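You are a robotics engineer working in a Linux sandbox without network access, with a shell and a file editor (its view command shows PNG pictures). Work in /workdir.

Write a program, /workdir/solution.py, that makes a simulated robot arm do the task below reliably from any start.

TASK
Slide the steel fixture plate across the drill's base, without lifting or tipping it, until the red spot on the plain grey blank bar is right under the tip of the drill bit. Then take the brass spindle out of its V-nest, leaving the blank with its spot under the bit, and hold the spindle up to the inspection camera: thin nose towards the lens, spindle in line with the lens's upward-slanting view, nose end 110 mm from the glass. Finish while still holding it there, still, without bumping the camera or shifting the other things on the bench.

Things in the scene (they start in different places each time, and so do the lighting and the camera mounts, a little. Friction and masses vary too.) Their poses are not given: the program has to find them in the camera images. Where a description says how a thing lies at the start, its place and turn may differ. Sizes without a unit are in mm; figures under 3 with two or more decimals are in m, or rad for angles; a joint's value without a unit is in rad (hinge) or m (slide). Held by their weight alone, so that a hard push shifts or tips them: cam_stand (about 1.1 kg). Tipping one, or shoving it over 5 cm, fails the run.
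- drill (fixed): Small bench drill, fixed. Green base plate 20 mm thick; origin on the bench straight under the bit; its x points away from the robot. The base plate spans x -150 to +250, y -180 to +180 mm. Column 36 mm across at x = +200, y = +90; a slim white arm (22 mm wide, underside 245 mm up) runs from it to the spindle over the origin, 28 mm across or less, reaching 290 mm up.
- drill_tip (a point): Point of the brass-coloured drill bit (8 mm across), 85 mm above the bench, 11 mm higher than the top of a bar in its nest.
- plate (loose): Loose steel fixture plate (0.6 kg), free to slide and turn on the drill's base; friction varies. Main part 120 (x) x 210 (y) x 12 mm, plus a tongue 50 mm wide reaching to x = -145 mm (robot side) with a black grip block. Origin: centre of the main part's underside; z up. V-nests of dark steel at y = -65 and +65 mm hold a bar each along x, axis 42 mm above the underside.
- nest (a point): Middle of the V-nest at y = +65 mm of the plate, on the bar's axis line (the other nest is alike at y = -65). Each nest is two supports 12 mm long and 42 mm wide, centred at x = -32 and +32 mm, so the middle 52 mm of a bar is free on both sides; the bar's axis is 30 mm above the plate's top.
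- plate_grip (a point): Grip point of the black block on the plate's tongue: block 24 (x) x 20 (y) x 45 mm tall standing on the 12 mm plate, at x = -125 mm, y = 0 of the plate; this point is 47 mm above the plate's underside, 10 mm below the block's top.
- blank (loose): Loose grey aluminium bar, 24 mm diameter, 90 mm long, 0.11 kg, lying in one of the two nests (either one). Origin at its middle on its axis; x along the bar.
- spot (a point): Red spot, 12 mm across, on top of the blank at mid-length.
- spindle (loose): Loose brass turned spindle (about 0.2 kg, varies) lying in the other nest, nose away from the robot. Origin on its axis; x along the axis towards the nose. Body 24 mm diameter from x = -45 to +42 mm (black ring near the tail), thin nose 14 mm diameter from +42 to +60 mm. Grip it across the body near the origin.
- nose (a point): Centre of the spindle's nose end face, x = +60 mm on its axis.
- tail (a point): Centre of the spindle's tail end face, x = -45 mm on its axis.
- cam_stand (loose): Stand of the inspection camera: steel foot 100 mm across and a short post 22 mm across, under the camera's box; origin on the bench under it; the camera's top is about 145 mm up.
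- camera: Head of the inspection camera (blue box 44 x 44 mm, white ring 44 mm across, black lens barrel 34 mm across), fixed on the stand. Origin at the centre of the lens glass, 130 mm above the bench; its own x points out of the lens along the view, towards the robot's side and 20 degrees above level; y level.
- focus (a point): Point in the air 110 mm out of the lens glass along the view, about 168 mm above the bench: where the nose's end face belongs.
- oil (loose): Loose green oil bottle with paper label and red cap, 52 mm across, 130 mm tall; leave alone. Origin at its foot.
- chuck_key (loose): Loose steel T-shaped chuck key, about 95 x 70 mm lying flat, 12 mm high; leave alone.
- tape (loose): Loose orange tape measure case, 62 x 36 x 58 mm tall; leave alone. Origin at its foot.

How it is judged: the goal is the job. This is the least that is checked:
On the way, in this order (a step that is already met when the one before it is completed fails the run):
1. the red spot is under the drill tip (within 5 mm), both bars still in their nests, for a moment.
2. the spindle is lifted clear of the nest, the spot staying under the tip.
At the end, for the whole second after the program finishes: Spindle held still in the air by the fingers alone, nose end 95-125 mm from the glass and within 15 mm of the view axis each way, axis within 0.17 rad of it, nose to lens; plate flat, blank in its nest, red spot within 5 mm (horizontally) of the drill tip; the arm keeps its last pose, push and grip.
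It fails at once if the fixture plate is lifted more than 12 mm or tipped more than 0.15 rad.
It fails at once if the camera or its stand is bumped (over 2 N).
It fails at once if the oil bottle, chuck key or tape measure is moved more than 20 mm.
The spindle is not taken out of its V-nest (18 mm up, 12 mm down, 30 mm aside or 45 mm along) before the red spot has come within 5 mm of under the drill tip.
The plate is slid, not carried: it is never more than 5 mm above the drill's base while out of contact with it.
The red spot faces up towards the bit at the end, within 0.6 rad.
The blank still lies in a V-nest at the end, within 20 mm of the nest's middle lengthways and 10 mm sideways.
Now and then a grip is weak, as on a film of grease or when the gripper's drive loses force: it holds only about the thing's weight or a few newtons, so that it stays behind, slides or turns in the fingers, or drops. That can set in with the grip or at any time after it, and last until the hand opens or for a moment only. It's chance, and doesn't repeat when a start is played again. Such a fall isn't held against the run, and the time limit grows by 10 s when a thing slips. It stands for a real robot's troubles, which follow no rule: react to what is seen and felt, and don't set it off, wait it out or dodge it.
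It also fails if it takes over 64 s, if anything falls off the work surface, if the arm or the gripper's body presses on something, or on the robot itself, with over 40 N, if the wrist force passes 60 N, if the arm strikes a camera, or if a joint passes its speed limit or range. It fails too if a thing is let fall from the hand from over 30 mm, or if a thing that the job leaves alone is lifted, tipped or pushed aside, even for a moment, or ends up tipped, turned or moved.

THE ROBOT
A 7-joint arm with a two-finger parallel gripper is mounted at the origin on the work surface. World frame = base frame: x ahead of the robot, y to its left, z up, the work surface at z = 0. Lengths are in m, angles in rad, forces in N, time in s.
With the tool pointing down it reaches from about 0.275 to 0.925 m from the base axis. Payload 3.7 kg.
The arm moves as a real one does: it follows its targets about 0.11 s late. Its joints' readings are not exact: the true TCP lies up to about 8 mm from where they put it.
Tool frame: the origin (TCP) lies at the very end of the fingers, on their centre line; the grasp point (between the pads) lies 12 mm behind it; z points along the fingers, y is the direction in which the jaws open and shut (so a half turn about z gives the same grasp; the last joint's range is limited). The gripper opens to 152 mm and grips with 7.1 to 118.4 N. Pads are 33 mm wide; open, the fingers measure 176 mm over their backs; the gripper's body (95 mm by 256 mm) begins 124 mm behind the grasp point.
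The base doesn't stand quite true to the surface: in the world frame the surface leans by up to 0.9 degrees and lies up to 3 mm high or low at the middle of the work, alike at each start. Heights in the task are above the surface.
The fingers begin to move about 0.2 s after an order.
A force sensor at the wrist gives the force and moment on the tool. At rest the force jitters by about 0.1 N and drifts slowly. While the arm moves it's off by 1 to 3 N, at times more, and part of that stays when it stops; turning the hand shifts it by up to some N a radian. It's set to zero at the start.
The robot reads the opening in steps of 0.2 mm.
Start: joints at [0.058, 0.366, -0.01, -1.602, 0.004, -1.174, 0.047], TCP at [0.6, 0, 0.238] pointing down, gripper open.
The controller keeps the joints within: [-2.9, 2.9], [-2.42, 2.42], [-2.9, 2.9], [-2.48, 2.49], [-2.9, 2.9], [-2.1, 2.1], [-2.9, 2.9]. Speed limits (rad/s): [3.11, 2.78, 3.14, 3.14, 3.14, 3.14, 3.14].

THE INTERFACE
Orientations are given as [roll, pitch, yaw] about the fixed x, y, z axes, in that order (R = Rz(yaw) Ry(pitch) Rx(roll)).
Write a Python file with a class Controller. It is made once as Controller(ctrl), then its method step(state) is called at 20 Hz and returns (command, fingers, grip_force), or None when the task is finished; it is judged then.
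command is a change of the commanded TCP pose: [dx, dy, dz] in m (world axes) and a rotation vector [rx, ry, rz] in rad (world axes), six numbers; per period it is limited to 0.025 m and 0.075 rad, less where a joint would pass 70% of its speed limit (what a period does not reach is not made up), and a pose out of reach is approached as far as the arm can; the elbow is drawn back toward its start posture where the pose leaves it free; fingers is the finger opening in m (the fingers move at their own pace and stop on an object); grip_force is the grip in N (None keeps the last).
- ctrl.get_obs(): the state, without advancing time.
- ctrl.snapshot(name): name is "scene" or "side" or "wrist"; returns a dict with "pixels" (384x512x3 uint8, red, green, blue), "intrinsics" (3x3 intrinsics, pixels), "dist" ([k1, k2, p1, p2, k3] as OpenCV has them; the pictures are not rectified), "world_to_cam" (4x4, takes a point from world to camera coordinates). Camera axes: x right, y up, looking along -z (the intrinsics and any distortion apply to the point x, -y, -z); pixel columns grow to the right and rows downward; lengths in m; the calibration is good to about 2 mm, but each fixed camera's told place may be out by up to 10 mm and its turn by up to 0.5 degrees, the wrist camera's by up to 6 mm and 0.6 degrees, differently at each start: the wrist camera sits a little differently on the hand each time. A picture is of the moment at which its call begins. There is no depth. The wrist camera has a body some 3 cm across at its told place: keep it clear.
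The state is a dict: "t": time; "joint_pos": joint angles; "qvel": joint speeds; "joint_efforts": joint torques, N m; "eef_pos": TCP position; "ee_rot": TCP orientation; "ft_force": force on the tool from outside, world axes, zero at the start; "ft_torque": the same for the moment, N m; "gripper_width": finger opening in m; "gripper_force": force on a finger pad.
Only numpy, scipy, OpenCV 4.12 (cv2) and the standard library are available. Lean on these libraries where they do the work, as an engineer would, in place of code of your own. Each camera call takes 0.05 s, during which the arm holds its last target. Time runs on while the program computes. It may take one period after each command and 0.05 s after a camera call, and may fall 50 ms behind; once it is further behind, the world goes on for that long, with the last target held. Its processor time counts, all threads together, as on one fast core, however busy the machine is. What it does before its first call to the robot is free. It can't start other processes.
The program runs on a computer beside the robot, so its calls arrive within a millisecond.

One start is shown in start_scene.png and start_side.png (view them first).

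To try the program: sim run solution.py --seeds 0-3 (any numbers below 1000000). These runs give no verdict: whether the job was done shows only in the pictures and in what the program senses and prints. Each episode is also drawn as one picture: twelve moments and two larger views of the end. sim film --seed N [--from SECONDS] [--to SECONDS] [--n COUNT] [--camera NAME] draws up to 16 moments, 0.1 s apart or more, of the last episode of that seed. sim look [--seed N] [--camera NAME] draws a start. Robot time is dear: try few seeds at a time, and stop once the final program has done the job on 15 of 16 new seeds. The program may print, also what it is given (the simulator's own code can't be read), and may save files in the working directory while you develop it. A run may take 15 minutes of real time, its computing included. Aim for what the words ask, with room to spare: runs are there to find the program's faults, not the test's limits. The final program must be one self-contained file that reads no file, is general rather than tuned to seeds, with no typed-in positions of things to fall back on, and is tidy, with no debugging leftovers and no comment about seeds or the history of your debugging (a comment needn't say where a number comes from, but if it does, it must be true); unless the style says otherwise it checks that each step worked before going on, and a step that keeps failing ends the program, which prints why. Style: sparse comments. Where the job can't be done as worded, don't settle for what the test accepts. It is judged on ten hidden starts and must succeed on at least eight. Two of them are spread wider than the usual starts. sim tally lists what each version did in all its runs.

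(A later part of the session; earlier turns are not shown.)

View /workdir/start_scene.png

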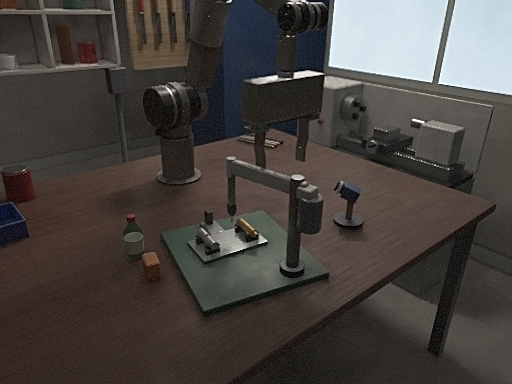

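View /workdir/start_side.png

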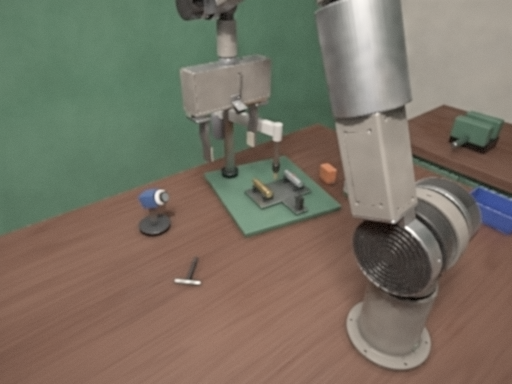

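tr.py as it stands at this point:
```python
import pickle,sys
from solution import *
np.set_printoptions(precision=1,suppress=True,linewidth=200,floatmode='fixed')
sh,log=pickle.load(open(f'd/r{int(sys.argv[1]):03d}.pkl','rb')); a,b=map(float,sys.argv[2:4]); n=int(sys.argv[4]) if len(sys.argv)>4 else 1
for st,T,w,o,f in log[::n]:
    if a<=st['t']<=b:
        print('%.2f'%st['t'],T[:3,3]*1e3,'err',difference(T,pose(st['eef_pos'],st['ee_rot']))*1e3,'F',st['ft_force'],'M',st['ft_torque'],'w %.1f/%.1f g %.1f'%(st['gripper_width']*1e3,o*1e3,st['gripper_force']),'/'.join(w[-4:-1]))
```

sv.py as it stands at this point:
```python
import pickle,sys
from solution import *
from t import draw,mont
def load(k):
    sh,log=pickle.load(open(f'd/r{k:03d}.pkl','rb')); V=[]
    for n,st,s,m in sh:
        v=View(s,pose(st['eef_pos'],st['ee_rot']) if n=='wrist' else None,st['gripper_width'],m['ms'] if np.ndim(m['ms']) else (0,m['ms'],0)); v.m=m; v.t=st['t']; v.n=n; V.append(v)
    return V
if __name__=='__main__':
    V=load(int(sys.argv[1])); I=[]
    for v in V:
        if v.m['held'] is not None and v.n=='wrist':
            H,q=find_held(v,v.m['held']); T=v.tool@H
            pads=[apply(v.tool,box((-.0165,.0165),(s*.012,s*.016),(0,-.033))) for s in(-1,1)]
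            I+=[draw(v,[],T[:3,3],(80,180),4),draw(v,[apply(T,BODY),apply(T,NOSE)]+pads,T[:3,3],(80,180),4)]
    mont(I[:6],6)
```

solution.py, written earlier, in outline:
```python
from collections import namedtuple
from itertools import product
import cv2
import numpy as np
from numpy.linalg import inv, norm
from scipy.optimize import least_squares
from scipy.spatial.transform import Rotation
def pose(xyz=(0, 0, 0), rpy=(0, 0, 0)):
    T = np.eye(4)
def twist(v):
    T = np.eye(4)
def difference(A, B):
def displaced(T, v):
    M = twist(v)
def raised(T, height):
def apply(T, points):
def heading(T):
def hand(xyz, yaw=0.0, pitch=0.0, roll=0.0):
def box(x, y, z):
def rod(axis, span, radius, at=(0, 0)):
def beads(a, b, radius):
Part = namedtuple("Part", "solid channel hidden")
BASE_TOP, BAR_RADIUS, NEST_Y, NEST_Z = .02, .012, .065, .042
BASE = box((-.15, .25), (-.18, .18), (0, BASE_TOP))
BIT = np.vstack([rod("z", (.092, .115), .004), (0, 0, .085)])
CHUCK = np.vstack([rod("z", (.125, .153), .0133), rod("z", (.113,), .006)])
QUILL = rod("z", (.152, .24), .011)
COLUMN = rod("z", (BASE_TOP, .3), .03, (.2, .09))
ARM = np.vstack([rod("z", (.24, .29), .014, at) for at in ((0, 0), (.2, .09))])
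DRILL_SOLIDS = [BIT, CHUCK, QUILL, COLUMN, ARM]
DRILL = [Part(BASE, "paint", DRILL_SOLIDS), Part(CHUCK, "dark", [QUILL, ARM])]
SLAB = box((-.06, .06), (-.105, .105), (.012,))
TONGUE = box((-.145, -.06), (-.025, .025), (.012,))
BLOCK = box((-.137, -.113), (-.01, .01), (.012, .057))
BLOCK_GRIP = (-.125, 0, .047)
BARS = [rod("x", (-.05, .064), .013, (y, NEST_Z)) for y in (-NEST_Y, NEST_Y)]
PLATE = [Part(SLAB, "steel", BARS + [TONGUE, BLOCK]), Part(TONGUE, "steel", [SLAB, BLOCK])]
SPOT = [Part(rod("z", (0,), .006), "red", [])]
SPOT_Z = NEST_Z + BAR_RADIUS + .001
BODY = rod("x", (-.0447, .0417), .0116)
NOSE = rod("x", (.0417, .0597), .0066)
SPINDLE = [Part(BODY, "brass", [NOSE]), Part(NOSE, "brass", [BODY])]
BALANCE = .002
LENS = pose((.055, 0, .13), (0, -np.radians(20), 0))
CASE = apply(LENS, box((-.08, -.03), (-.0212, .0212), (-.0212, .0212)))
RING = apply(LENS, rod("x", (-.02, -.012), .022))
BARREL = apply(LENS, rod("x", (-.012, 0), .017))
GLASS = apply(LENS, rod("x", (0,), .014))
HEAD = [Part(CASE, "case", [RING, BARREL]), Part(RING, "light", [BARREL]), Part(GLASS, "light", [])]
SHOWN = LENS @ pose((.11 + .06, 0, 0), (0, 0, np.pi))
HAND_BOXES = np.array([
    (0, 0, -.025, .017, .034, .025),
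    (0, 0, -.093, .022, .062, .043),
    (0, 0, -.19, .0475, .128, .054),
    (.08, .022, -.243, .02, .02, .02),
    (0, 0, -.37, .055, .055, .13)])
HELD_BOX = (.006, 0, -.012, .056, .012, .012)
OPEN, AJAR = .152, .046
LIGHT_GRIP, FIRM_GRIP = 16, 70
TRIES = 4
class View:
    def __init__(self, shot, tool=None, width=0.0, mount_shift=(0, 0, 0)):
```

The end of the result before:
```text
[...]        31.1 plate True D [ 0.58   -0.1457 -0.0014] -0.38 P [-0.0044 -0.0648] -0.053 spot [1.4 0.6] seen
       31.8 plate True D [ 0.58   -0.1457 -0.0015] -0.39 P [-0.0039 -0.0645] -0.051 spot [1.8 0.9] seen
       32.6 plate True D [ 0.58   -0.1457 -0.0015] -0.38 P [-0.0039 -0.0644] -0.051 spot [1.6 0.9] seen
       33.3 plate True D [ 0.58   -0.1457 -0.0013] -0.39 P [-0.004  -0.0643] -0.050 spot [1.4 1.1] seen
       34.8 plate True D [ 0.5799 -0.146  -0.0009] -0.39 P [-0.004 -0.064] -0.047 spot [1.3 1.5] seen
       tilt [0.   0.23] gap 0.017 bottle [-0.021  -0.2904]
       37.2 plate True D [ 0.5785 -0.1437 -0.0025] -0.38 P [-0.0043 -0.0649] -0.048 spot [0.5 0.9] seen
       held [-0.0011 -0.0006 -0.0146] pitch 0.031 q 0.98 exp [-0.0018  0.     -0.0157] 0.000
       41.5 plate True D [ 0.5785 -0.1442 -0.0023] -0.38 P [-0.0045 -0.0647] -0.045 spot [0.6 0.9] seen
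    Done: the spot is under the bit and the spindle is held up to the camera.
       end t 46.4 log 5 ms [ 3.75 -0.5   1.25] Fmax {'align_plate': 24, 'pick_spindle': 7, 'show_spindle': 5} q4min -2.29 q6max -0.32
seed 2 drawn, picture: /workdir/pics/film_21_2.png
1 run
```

```bash
cd /workdir; python3 tr.py 4 15.5 19.6 2; python3 tr.py 5 15.7 17.8 2;  python3 tr.py 5 21.6 25.6 3
```

```text
15.57 [461.6  65.2  48.9] err [ 0.1 -1.0  0.7 -0.2 -1.4 -1.2] F [-0.8 -2.4  3.2] M [-0.5  0.3 -0.4] w 19.9/0.0 g 16.0 job/align_plate/slide_plate
15.67 [461.6  65.4  48.9] err [ 0.3 -0.5  0.7 -0.4 -1.4 -0.1] F [-0.7 -2.7  3.5] M [-0.5  0.3 -0.4] w 19.9/0.0 g 16.0 job/align_plate/slide_plate
15.77 [461.7  65.5  48.9] err [ 0.5 -0.0  0.7 -0.4 -1.4  0.7] F [-0.9 -2.5  3.4] M [-0.5  0.3 -0.4] w 19.9/0.0 g 16.0 job/align_plate/slide_plate
15.87 [461.7  65.5  48.9] err [ 0.5  0.2  0.7 -0.5 -1.4  1.2] F [-0.6 -2.5  3.1] M [-0.5  0.2 -0.4] w 19.9/0.0 g 16.0 job/align_plate/slide_plate
15.97 [461.7  65.5  48.9] err [ 0.6  0.4  0.7 -0.5 -1.4  1.6] F [-0.8 -2.6  3.1] M [-0.5  0.2 -0.4] w 19.9/0.0 g 16.0 job/align_plate/slide_plate
16.07 [461.7  65.5  48.9] err [ 0.6  0.6  0.7 -0.5 -1.4  1.9] F [-0.9 -2.5  3.6] M [-0.5  0.2 -0.4] w 19.9/0.0 g 16.0 job/align_plate/slide_plate
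16.17 [461.7  65.5  49.0] err [ 0.7  0.7  0.6 -0.5 -1.4  2.3] F [-0.7 -2.6  3.3] M [-0.5  0.2 -0.4] w 19.9/0.0 g 16.0 job/align_plate/slide_plate
16.32 [461.6  65.1  48.9] err [ 0.8  1.4  0.7 -0.9 -1.4  4.6] F [-0.4 -2.3  2.8] M [-0.4  0.2 -0.4] w 19.9/0.0 g 16.0 job/align_plate/slide_plate
16.42 [461.4  64.3  48.9] err [ 1.0  2.2  0.6 -1.0 -1.4  5.7] F [ 0.0 -2.8  3.4] M [-0.5  0.1 -0.4] w 19.9/0.0 g 16.0 job/align_plate/slide_plate
16.52 [461.4  64.2  49.3] err [ 1.0  2.5  0.3 -0.4 -1.5  6.0] F [ 0.4 -3.1  9.5] M [-0.7 -0.3 -0.5] w 19.9/0.0 g 16.0 job/align_plate/slide_plate
16.62 [461.4  64.2  49.7] err [ 0.9  2.6 -0.2 -0.4 -1.4  6.7] F [ 0.2 -2.8 11.1] M [-0.6 -0.4 -0.5] w 19.9/0.0 g 16.0 job/align_plate/slide_plate
16.72 [461.4  64.2  50.0] err [ 0.9  2.4 -0.4 -0.5 -1.5  6.9] F [0.8 0.7 6.7] M [ 0.3 -0.3 -0.1] w 19.9/0.0 g 16.0 job/align_plate/slide_plate
16.82 [461.4  64.2  50.2] err [ 0.9  2.3 -0.6 -0.6 -1.5  7.0] F [0.9 1.1 5.1] M [ 0.4 -0.2  0.1] w 19.9/0.0 g 16.0 job/align_plate/slide_plate
16.92 [461.4  64.2  49.9] err [ 0.4  2.1 -0.3 -0.9  0.1  6.4] F [ 1.0  0.6 -0.8] M [ 0.4 -0.0  0.2] w 19.9/0.0 g 16.0 job/align_plate/slide_plate
17.07 [461.3  63.3  49.6] err [ 0.1  2.0 -0.0 -1.1  0.8  4.0] F [ 0.1  0.9 -1.8] M [0.5 0.3 0.3] w 19.9/0.0 g 16.0 job/align_plate/slide_plate
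17.17 [461.3  62.5  49.3] err [ 0.2  2.6  0.3 -1.1  0.7  4.1] F [ 0.6  0.7 -2.0] M [0.5 0.2 0.3] w 19.9/0.0 g 16.0 job/align_plate/slide_plate
17.27 [461.2  62.4  49.0] err [ 0.2  2.7  0.6 -1.1  0.8  5.2] F [ 1.2 -0.1 -1.9] M [ 0.2 -0.0  0.0] w 19.9/0.0 g 16.0 job/align_plate/slide_plate
17.37 [461.2  62.4  48.7] err [ 0.1  2.7  0.9 -1.0  0.8  5.8] F [ 1.0 -0.3 -2.0] M [ 0.1 -0.1 -0.0] w 19.9/0.0 g 16.0 job/align_plate/slide_plate
17.47 [461.2  62.4  48.5] err [ 0.1  2.4  1.1 -0.8  0.9  5.5] F [-0.8  1.8  1.2] M [0.6 0.3 0.3] w 19.9/0.0 g 16.0 job/align_plate/slide_plate
17.57 [461.2  62.4  48.5] err [ 0.2  1.7  1.1 -0.7  0.8  4.2] F [-1.5  2.0  3.8] M [0.7 0.3 0.4] w 19.9/0.0 g 16.0 job/align_plate/slide_plate
17.67 [461.2  62.5  48.5] err [ 0.7  1.1  1.2 -0.2 -0.2  2.3] F [-1.0  1.0 -2.5] M [0.4 0.6 0.3] w 19.9/0.0 g 16.0 job/align_plate/slide_plate
17.82 [461.3  63.2  48.5] err [ 1.2  0.0  1.3  0.3 -1.5  0.7] F [-0.9  0.4 -3.3] M [0.1 0.8 0.2] w 19.9/0.0 g 16.0 job/align_plate/slide_plate
17.92 [461.3  63.5  48.5] err [ 1.5 -0.8  1.4  0.2 -2.3 -0.4] F [ 0.2  0.4 -4.1] M [0.2 0.8 0.2] w 19.9/0.0 g 16.0 job/align_plate/slide_plate
18.02 [461.3  63.5  48.5] err [ 1.6 -1.3  1.5  0.0 -2.7 -1.5] F [ 0.2  0.7 -4.3] M [0.2 0.9 0.2] w 19.9/0.0 g 16.0 job/align_plate/slide_plate
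18.12 [461.3  63.5  48.5] err [ 1.7 -1.5  1.5  0.1 -2.9 -2.1] F [-0.1  0.5 -4.7] M [0.2 0.9 0.2] w 19.9/0.0 g 16.0 job/align_plate/slide_plate
18.22 [461.3  63.5  48.5] err [ 1.7 -1.5  1.5  0.2 -3.1 -2.5] F [-0.4  0.4 -4.9] M [0.2 1.0 0.2] w 19.9/0.0 g 16.0 job/align_plate/slide_plate
18.32 [461.3  63.5  48.5] err [ 1.7 -1.6  1.6  0.4 -3.2 -2.9] F [-0.3  0.6 -4.8] M [0.2 1.0 0.2] w 19.9/0.0 g 16.0 job/align_plate/slide_plate
18.47 [463.0  61.9  50.0] err [ 0.0 -0.1  0.0  0.1 -0.1 -0.4] F [ 0.1  0.9 -5.0] M [0.2 1.0 0.2] w 19.9/46.0 g 16.0 release/set_fingers/wait
18.57 [463.0  61.9  50.0] err [ 0.0 -0.8  0.1 -0.3 -0.3 -1.6] F [ 0.2  0.4 -5.1] M [0.2 1.0 0.1] w 19.9/46.0 g 16.0 release/set_fingers/wait
18.67 [463.0  61.9  50.0] err [ 0.1 -1.3  0.2 -0.6 -0.5 -2.5] F [-0.2  0.5 -5.0] M [0.2 1.0 0.2] w 19.9/46.0 g 16.0 release/set_fingers/wait
18.77 [463.0  61.9  50.0] err [ 0.1 -1.2  0.3 -0.7 -0.7 -2.4] F [0.4 0.0 0.4] M [ 0.1  0.4 -0.0] w 33.9/46.0 g 0.0 release/set_fingers/wait
18.87 [463.0  61.9  50.0] err [ 0.1 -0.7  0.3 -0.7 -0.8 -1.2] F [0.2 0.1 0.1] M [0.1 0.4 0.0] w 44.5/46.0 g 0.0 release/set_fingers/wait
18.97 [463.0  61.9  50.0] err [ 0.0 -0.4  0.3 -0.7 -0.7 -0.6] F [-0.2 -0.0 -0.0] M [ 0.0  0.5 -0.0] w 45.9/46.0 g 0.0 release/set_fingers/wait
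19.07 [463.0  61.9  50.5] err [-0.1 -0.1 -0.2 -0.0 -0.7 -1.4] F [-0.2 -0.1  0.1] M [ 0.0  0.5 -0.0] w 45.9/46.0 g 0.0 job/align_plate/move
19.17 [463.0  61.9  58.2] err [-0.1  0.1 -7.9  0.1 -0.7 -1.3] F [-0.3 -0.2 -0.2] M [0.1 0.5 0.0] w 46.1/46.0 g 0.0 job/align_plate/move
19.27 [463.0  61.9  75.0] err [ -2.1  -0.6 -23.9  -1.2   2.8  -1.7] F [ 1.1 -0.6 -2.2] M [ 0.1  0.5 -0.0] w 46.1/46.0 g 0.0 job/align_plate/move
19.37 [463.0  61.9  91.9] err [ -6.2  -1.1 -31.0  -1.1  11.6  -6.1] F [-0.2  0.4 -1.8] M [ 0.0  0.5 -0.0] w 46.1/46.0 g 0.0 job/align_plate/move
19.47 [463.0  61.9  99.6] err [ -4.6  -0.4 -20.6   0.7   7.5  -5.7] F [-0.3  0.8  0.5] M [ 0.0  0.4 -0.0] w 46.1/46.0 g 0.0 job/align_plate/move
19.57 [463.0  61.9 100.0] err [-2.7  0.4 -6.6  3.2  1.6 -4.9] F [0.2 0.4 1.8] M [0.0 0.4 0.0] w 46.1/46.0 g 0.0 align_plate/settle/wait
15.76 [ 437.7 -149.3   50.7] err [ 1.3  1.6  0.7 -0.6 -1.2 -1.1] F [ 0.4  1.3 -3.5] M [0.6 0.5 0.3] w 19.9/0.0 g 16.0 job/align_plate/slide_plate
15.86 [ 437.3 -150.0   50.7] err [ 1.0  1.1  0.7 -0.6 -1.3 -0.8] F [ 0.3  1.1 -3.4] M [0.6 0.5 0.3] w 19.9/0.0 g 16.0 job/align_plate/slide_plate
15.96 [ 437.1 -150.5   50.7] err [ 0.8  0.7  0.7 -0.6 -1.2 -0.5] F [ 0.7  1.0 -3.4] M [0.6 0.5 0.3] w 19.9/0.0 g 16.0 job/align_plate/slide_plate
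16.06 [ 437.0 -150.7   50.7] err [ 0.8  0.6  0.7 -0.5 -1.3  0.1] F [ 0.5  0.9 -3.3] M [0.6 0.4 0.2] w 19.9/0.0 g 16.0 job/align_plate/slide_plate
16.16 [ 437.0 -150.7   50.7] err [ 0.8  0.7  0.6 -0.3 -1.3  0.9] F [ 0.6  0.3 -3.5] M [0.4 0.3 0.2] w 19.9/0.0 g 16.0 job/align_plate/slide_plate
16.26 [ 437.0 -150.7   50.7] err [ 0.7  0.9  0.6  0.1 -1.4  1.3] F [ 0.8 -0.1 -3.6] M [0.3 0.3 0.1] w 19.9/0.0 g 16.0 job/align_plate/slide_plate
16.36 [ 437.0 -150.7   50.7] err [ 0.7  1.0  0.5  0.5 -1.5  1.5] F [ 0.9 -0.4 -3.4] M [0.3 0.3 0.1] w 19.9/0.0 g 16.0 job/align_plate/slide_plate
16.46 [ 437.0 -150.7   50.7] err [ 0.7  1.2  0.5  0.9 -1.6  1.6] F [ 0.8 -0.6 -3.7] M [0.2 0.3 0.0] w 19.9/0.0 g 16.0 job/align_plate/slide_plate
16.56 [ 437.0 -150.7   50.7] err [ 0.4  0.8  0.5  0.8 -1.6  1.0] F [ 0.7  0.7 -3.5] M [0.6 0.4 0.3] w 19.9/0.0 g 16.0 job/align_plate/slide_plate
16.66 [ 436.8 -151.0   51.4] err [0.0 0.0 0.0 0.0 0.0 0.0] F [ 0.7  0.9 -3.9] M [0.6 0.5 0.3] w 19.9/0.0 g 16.0 job/align_plate/slide_plate
16.81 [ 436.8 -151.0   51.4] err [-0.6 -1.1  0.1 -0.4 -0.1 -2.6] F [ 0.7  0.5 -3.8] M [0.6 0.4 0.3] w 19.9/46.0 g 16.0 release/set_fingers/wait
16.91 [ 436.8 -151.0   51.4] err [-0.9 -1.4  0.2 -0.4 -0.2 -3.5] F [ 0.6  0.1 -3.6] M [0.5 0.4 0.2] w 19.9/46.0 g 16.0 release/set_fingers/wait
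17.01 [ 436.8 -151.0   51.4] err [-0.9 -1.1  0.3 -0.4 -0.4 -3.6] F [ 0.2  0.0 -0.1] M [0.2 0.4 0.0] w 24.8/46.0 g 0.0 release/set_fingers/wait
17.11 [ 436.8 -151.0   51.4] err [-0.9 -0.7  0.3 -0.5 -0.5 -2.3] F [-0.0 -0.1 -0.1] M [0.2 0.4 0.0] w 41.6/46.0 g 0.0 release/set_fingers/wait
17.21 [ 436.8 -151.0   51.4] err [-0.8 -0.2  0.3 -0.5 -0.5 -1.2] F [-0.4 -0.1 -0.2] M [ 0.2  0.4 -0.0] w 45.5/46.0 g 0.0 release/set_fingers/wait
17.31 [ 436.8 -151.0   51.4] err [-0.8  0.1  0.4 -0.4 -0.6 -0.5] F [-0.1 -0.2 -0.1] M [ 0.2  0.4 -0.0] w 45.9/46.0 g 0.0 release/set_fingers/wait
17.41 [ 436.8 -151.0   54.3] err [-0.8  0.2 -2.5 -0.4 -0.6 -0.2] F [-0.2 -0.0 -0.2] M [ 0.2  0.4 -0.0] w 46.1/46.0 g 0.0 job/align_plate/move
17.51 [ 436.8 -151.0   67.3] err [ -0.3   0.1 -14.9  -0.9  -1.1  -0.1] F [ 0.7 -0.6 -1.8] M [ 0.2  0.4 -0.0] w 46.1/46.0 g 0.0 job/align_plate/move
17.61 [ 436.8 -151.0   85.5] err [ -1.1   1.0 -26.9   1.9   2.9  -2.2] F [ 0.6 -0.6 -1.0] M [ 0.2  0.5 -0.0] w 46.1/46.0 g 0.0 job/align_plate/move
17.71 [ 436.8 -151.0   98.5] err [ -0.7   1.4 -24.0   3.6   1.8  -4.7] F [-0.3 -1.4 -1.2] M [ 0.2  0.4 -0.0] w 46.1/46.0 g 0.0 job/align_plate/move
21.71 [ 436.9 -152.6   51.7] err [-0.8  0.2  0.4 -0.4 -0.3 -0.2] F [ 1.1 -0.6 -3.6] M [0.3 0.3 0.0] w 19.9/0.0 g 16.0 job/align_plate/slide_plate
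21.91 [ 437.8 -151.6   51.1] err [-1.8 -0.8  0.9 -0.4 -0.2 -4.6] F [ 1.3 -1.2 -3.0] M [ 0.2  0.2 -0.0] w 19.9/0.0 g 16.0 job/align_plate/slide_plate
22.06 [ 438.0 -151.3   51.9] err [-1.1 -1.2  0.1 -1.0 -0.4 -3.9] F [-3.5 -1.1  9.2] M [-0.1  0.8 -0.3] w 19.9/0.0 g 16.0 job/align_plate/slide_plate
22.21 [ 438.0 -151.3   51.5] err [-0.6 -0.8  0.6 -1.2 -0.7 -1.9] F [-1.0 -1.1 -2.7] M [ 0.2  0.7 -0.3] w 19.9/0.0 g 16.0 job/align_plate/slide_plate
22.36 [ 438.0 -151.3   50.9] err [-0.2 -0.5  1.2 -0.7 -1.3 -1.8] F [-1.0 -1.0 -3.3] M [ 0.2  0.8 -0.3] w 19.9/0.0 g 16.0 job/align_plate/slide_plate
22.56 [ 437.7 -151.0   51.4] err [ 0.7 -1.0  0.6 -1.0 -1.2 -0.7] F [-5.3  0.1 16.0] M [ 0.1  0.9 -0.3] w 19.9/0.0 g 16.0 job/align_plate/slide_plate
22.71 [ 437.1 -150.2   51.9] err [ 1.7 -1.0  0.1 -1.1 -1.4  1.0] F [-1.3 -3.2  5.5] M [-0.6  0.3 -0.5] w 19.9/0.0 g 16.0 job/align_plate/slide_plate
22.86 [ 437.1 -150.2   51.6] err [ 1.9 -0.0  0.4 -1.4 -1.1  3.4] F [-0.3 -1.3 -3.2] M [ 0.1  0.5 -0.2] w 19.9/0.0 g 16.0 job/align_plate/slide_plate
23.01 [ 437.1 -150.2   51.1] err [ 1.8  0.1  1.0 -1.0 -1.4  2.2] F [ 0.3 -1.2 -3.7] M [ 0.2  0.4 -0.1] w 19.9/0.0 g 16.0 job/align_plate/slide_plate
23.16 [ 437.0 -150.2   50.8] err [ 1.9  0.2  1.2 -0.7 -1.6  1.5] F [ 0.9 -0.9 -3.7] M [0.3 0.3 0.0] w 19.9/0.0 g 16.0 job/align_plate/slide_plate
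23.36 [ 435.6 -150.8   50.8] err [ 3.2  0.7  1.2 -0.5 -1.6  0.7] F [ 0.7  0.3 -3.7] M [0.5 0.4 0.2] w 19.9/0.0 g 16.0 job/align_plate/slide_plate
23.51 [ 435.2 -150.9   51.0] err [ 3.5  0.7  0.9 -0.7 -2.1  1.3] F [-0.7  3.4 10.6] M [1.0 0.0 0.3] w 19.9/0.0 g 16.0 job/align_plate/slide_plate
23.66 [ 435.2 -150.9   51.9] err [ 3.4  0.5 -0.0 -1.0 -2.7  1.8] F [ 0.4  5.0 16.1] M [ 1.3 -0.5  0.4] w 19.9/0.0 g 16.0 job/align_plate/slide_plate
23.81 [ 435.2 -150.9   52.4] err [ 3.0 -0.0 -0.4 -1.5 -2.5  1.0] F [0.8 1.4 5.4] M [ 0.7 -0.1  0.4] w 19.9/0.0 g 16.0 job/align_plate/slide_plate
24.01 [ 434.9 -150.8   52.4] err [ 2.8 -0.7 -0.4 -1.8 -2.2 -0.2] F [2.0 0.8 5.8] M [ 0.5 -0.4  0.3] w 19.9/0.0 g 16.0 job/align_plate/slide_plate
24.16 [ 434.3 -150.6   52.0] err [ 1.7 -0.9  0.0 -1.5 -1.3 -0.8] F [ 1.1 -0.2 -3.8] M [0.5 0.3 0.1] w 19.9/0.0 g 16.0 job/align_plate/slide_plate
24.31 [ 434.3 -150.6   51.5] err [ 0.3 -0.7  0.8 -1.2 -0.9 -0.8] F [ 0.9 -0.7 -4.1] M [0.5 0.3 0.0] w 19.9/0.0 g 16.0 job/align_plate/slide_plate
24.46 [ 434.3 -150.6   50.9] err [ 0.1 -0.5  1.2 -0.6 -1.0 -1.5] F [ 1.1 -0.9 -3.8] M [ 0.3  0.3 -0.0] w 19.9/0.0 g 16.0 job/align_plate/slide_plate
24.61 [ 434.2 -150.9   52.1] err [0.0 0.0 0.0 0.0 0.0 0.0] F [ 1.0 -1.1 -3.7] M [ 0.3  0.3 -0.1] w 19.9/0.0 g 16.0 job/align_plate/slide_plate
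24.81 [ 434.2 -150.9   52.1] err [-0.0  0.2  0.0 -0.1  0.0  0.5] F [ 0.8 -1.1 -3.5] M [ 0.2  0.3 -0.2] w 19.9/46.0 g 16.0 release/set_fingers/wait
24.96 [ 434.2 -150.9   52.1] err [-0.1  0.2  0.1 -0.5  0.0  0.8] F [ 0.3 -0.2  0.2] M [0.2 0.4 0.0] w 24.8/46.0 g 0.0 release/set_fingers/wait
25.11 [ 434.2 -150.9   52.1] err [-0.1  0.2  0.1 -0.6  0.0  0.8] F [ 0.1 -0.4  0.1] M [0.2 0.4 0.0] w 44.5/46.0 g 0.0 release/set_fingers/wait
25.26 [ 434.2 -150.9   52.1] err [-0.2  0.1  0.2 -0.7  0.1  0.7] F [ 0.1 -0.3  0.1] M [0.2 0.4 0.0] w 45.9/46.0 g 0.0 release/set_fingers/wait
25.41 [ 434.2 -150.9   60.2] err [ 0.0 -0.0 -7.6 -0.8 -0.8  0.5] F [-0.3 -0.1 -0.4] M [0.2 0.4 0.0] w 46.1/46.0 g 0.0 job/align_plate/move
25.56 [ 434.2 -150.9   86.2] err [ -5.6   2.3 -27.5   4.8   7.2  -5.7] F [-1.5  0.1 -2.0] M [ 0.3  0.6 -0.0] w 46.1/46.0 g 0.0 job/align_plate/move
```

```bash
cd /workdir; cat > t9.py <<'E'
from solution import *
c=Controller(None); c.drill=np.eye(4); c.stand=pose((.1,.4,0),(0,0,3.3))
for side,b in((1,(-.1,-.3)),(-1,(-.02,-.27)),(-1,(-.12,-.27)),(-1,(-.2,-.3))):
  c.bottle=pose((*b,0)); c.spot=np.array([0,-side*.065,.055]); o=[]
  for yaw in np.arange(-.2,.31,.1):
    c.plate=pose((0,0,.02),(0,0,yaw))@pose((0,side*.065,0)); t=c.best_tilt(c.nest); o.append('%.1f:r%.2f g%.0f'%(yaw,t[1],1e3*c.clearance([c.spindle_grasp(c.nest,t)],c.obstacles())))
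  print(side,b,*o)
E
python3 t9.py
cat > t10.py <<'E'
from sv import *
import time
np.set_printoptions(precision=3,suppress=True)
def side_on(view,drill,tool,held):
    (seen,share),=view.fit([(DRILL[:1],drill,(.01,.01,.01,.002,.002,.002))],(8,4,2))
    view.T=view.T@seen@inv(drill)
    view.own=[apply(tool,s) for s in [box((-.0165,.0165),(.012,.025),(0,-.06))]]
    starts=[held@pose((x,0,z),(0,a,0)) for x,z,a in product((-.006,.006),(-.008,0,.008),(-.15,0,.15))]
    fits=[view.fit([(SPINDLE,tool@T,(.005,0,.01,0,.2,0))],(3,2))[0] for T in starts]
    fits.sort(key=lambda f:-f[1])
    print('base',share,(inv(drill)@seen)[:3,3])
    for T,q in fits[:4]: H=inv(held)@inv(tool)@T; print('   ',round(q,2),H[:3,3]*1e3,round(H[2,0],3))
    return fits[0][0]
I=[]
for k in map(int,sys.argv[1:]):
    V=load(k); v=V[-1]; w=V[-3]; held=v.m['held']; t=time.time()
    T=side_on(v,v.m['drill'],w.tool,held); print(time.time()-t)
    I+=[draw(v,[],T[:3,3],(50,40),10),draw(v,[apply(T,BODY),apply(T,NOSE)]+v.own,T[:3,3],(50,40),10)]
    v.rgb=np.dstack([np.clip(v.ch['brass']*2.5,0,255)]*3); I.append(draw(v,[],T[:3,3],(50,40),10))
mont(I,3)
E
python3 t10.py 1 4 5
```

View /workdir/m.png

```text
1 (-0.1, -0.3) -0.2:r-0.30 g3 -0.1:r-0.30 g10 0.0:r-0.30 g17 0.1:r-0.30 g23 0.2:r-0.27 g25 0.3:r-0.25 g22
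-1 (-0.02, -0.27) -0.2:r0.23 g18 -0.1:r0.23 g18 0.0:r0.23 g18 0.1:r0.23 g18 0.2:r0.25 g22 0.3:r0.25 g22
-1 (-0.12, -0.27) -0.2:r0.23 g18 -0.1:r0.25 g22 0.0:r0.25 g22 0.1:r0.25 g22 0.2:r0.25 g22 0.3:r0.25 g22
-1 (-0.2, -0.3) -0.2:r0.25 g22 -0.1:r0.25 g22 0.0:r0.25 g22 0.1:r0.25 g22 0.2:r0.25 g22 0.3:r0.25 g22
base 0.7277777777777777 [-0.003  0.015  0.009]
    0.57 [-4.223  0.     6.223] 0.222
    0.57 [-3.695  0.     6.965] 0.224
    0.57 [-3.866  0.     7.136] 0.213
    0.5 [ 7.102  0.    13.747] 0.066
0.06907439231872559
base 0.8379888268156425 [-0.01   0.011 -0.006]
    0.53 [4.954 0.    3.592] 0.232
    0.47 [4.991 0.    7.845] 0.104
    0.44 [5.351 0.    7.517] 0.107
    0.43 [5.044 0.    5.107] 0.224
0.07207369804382324
base 0.8654970760233918 [-0.01   0.013  0.001]
    0.75 [0.925 0.    7.776] 0.056
    0.71 [-3.162  0.     6.078] 0.092
    0.71 [-3.811  0.     1.04 ] -0.054
    0.71 [-2.887  0.     6.612] 0.085
0.07552289962768555
```

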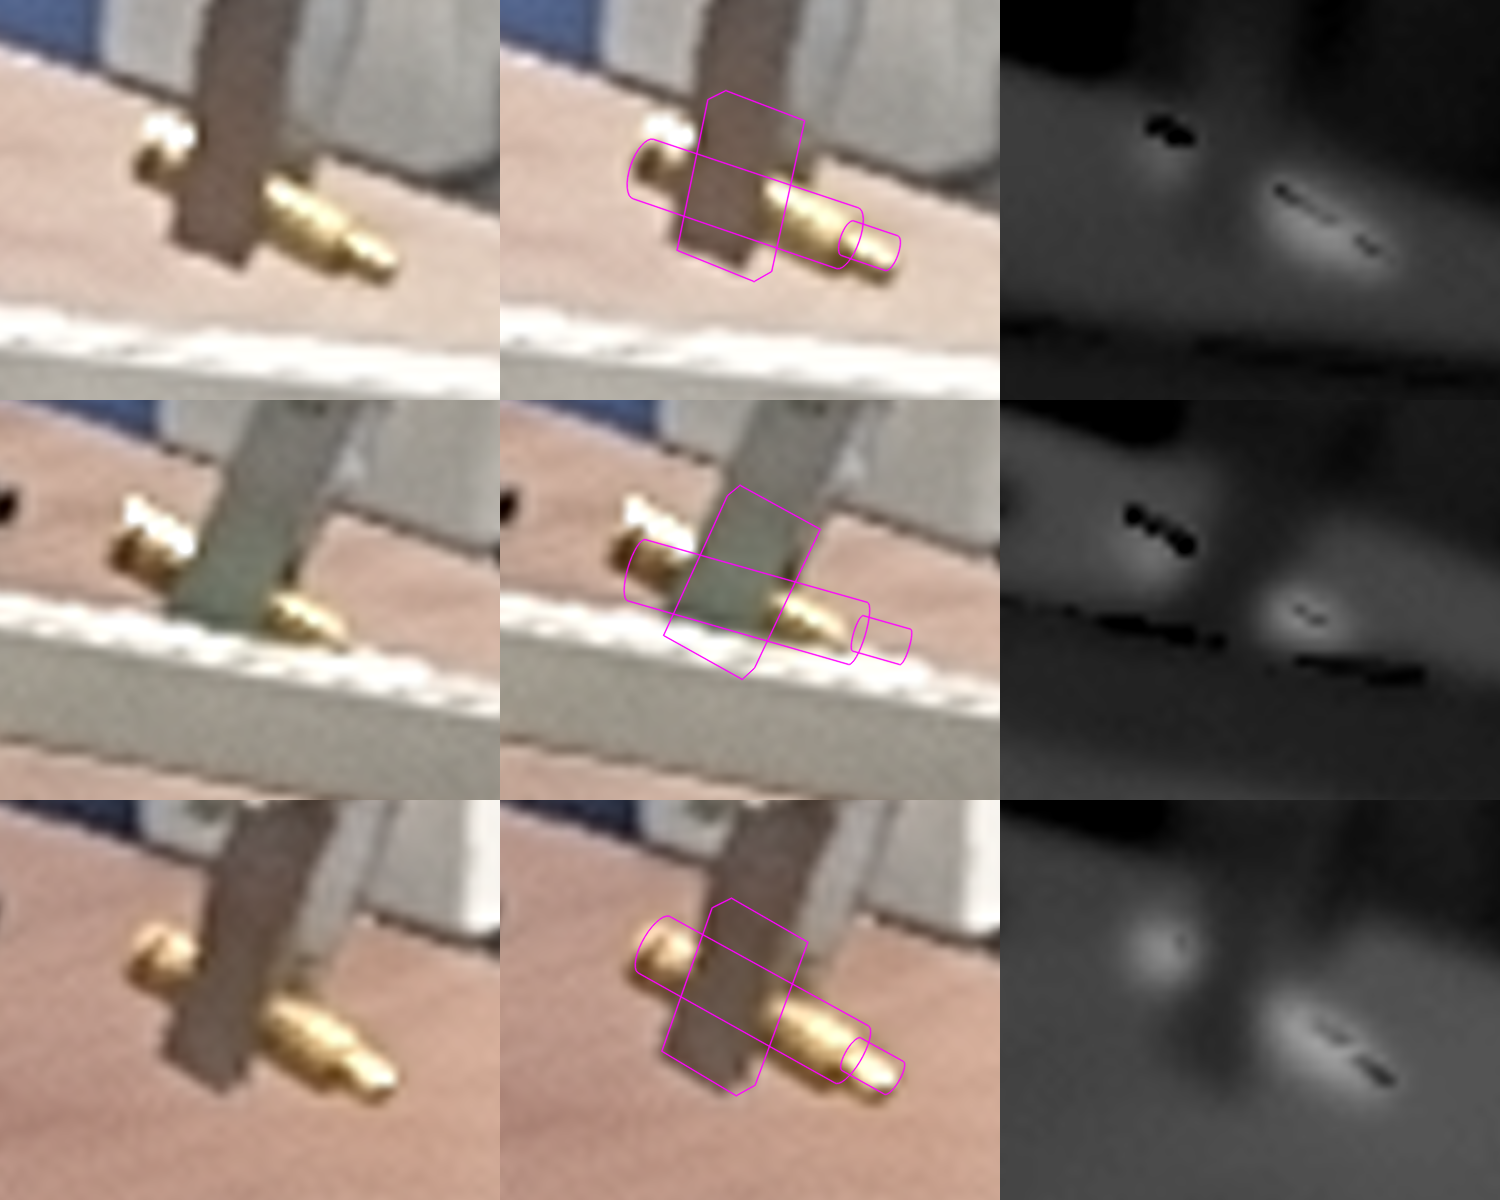

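```bash
cd /workdir; cat > t11.py <<'E'
from sv import *
import time
np.set_printoptions(precision=3,suppress=True)
I=[];J=[]
for k in map(int,sys.argv[1:]):
    V=[v for v in load(k) if v.n=='wrist' and v.m['held'] is not None]
    H=V[0].m['held']
    for v in (V[0],V[-1]):
        T=v.tool@H; c=apply(T,(.02,0,0))
        I.append(draw(v,[],c,(50,130),6))
        gx,gy=(cv2.Sobel(v.rgb,-1,*d,scale=1/8) for d in((1,0),(0,1))); m=(gx*gx+gy*gy).sum(2)
        v.rgb=np.dstack([m/(m+150)*255]*3); J.append(draw(v,[apply(T,rod('x',(-.045,.042),.012)),apply(T,rod('x',(.042,.06),.007))],c,(50,130),6))
mont(I+J,len(I))
E
python3 t11.py 1 4 5
```

View /workdir/m.png

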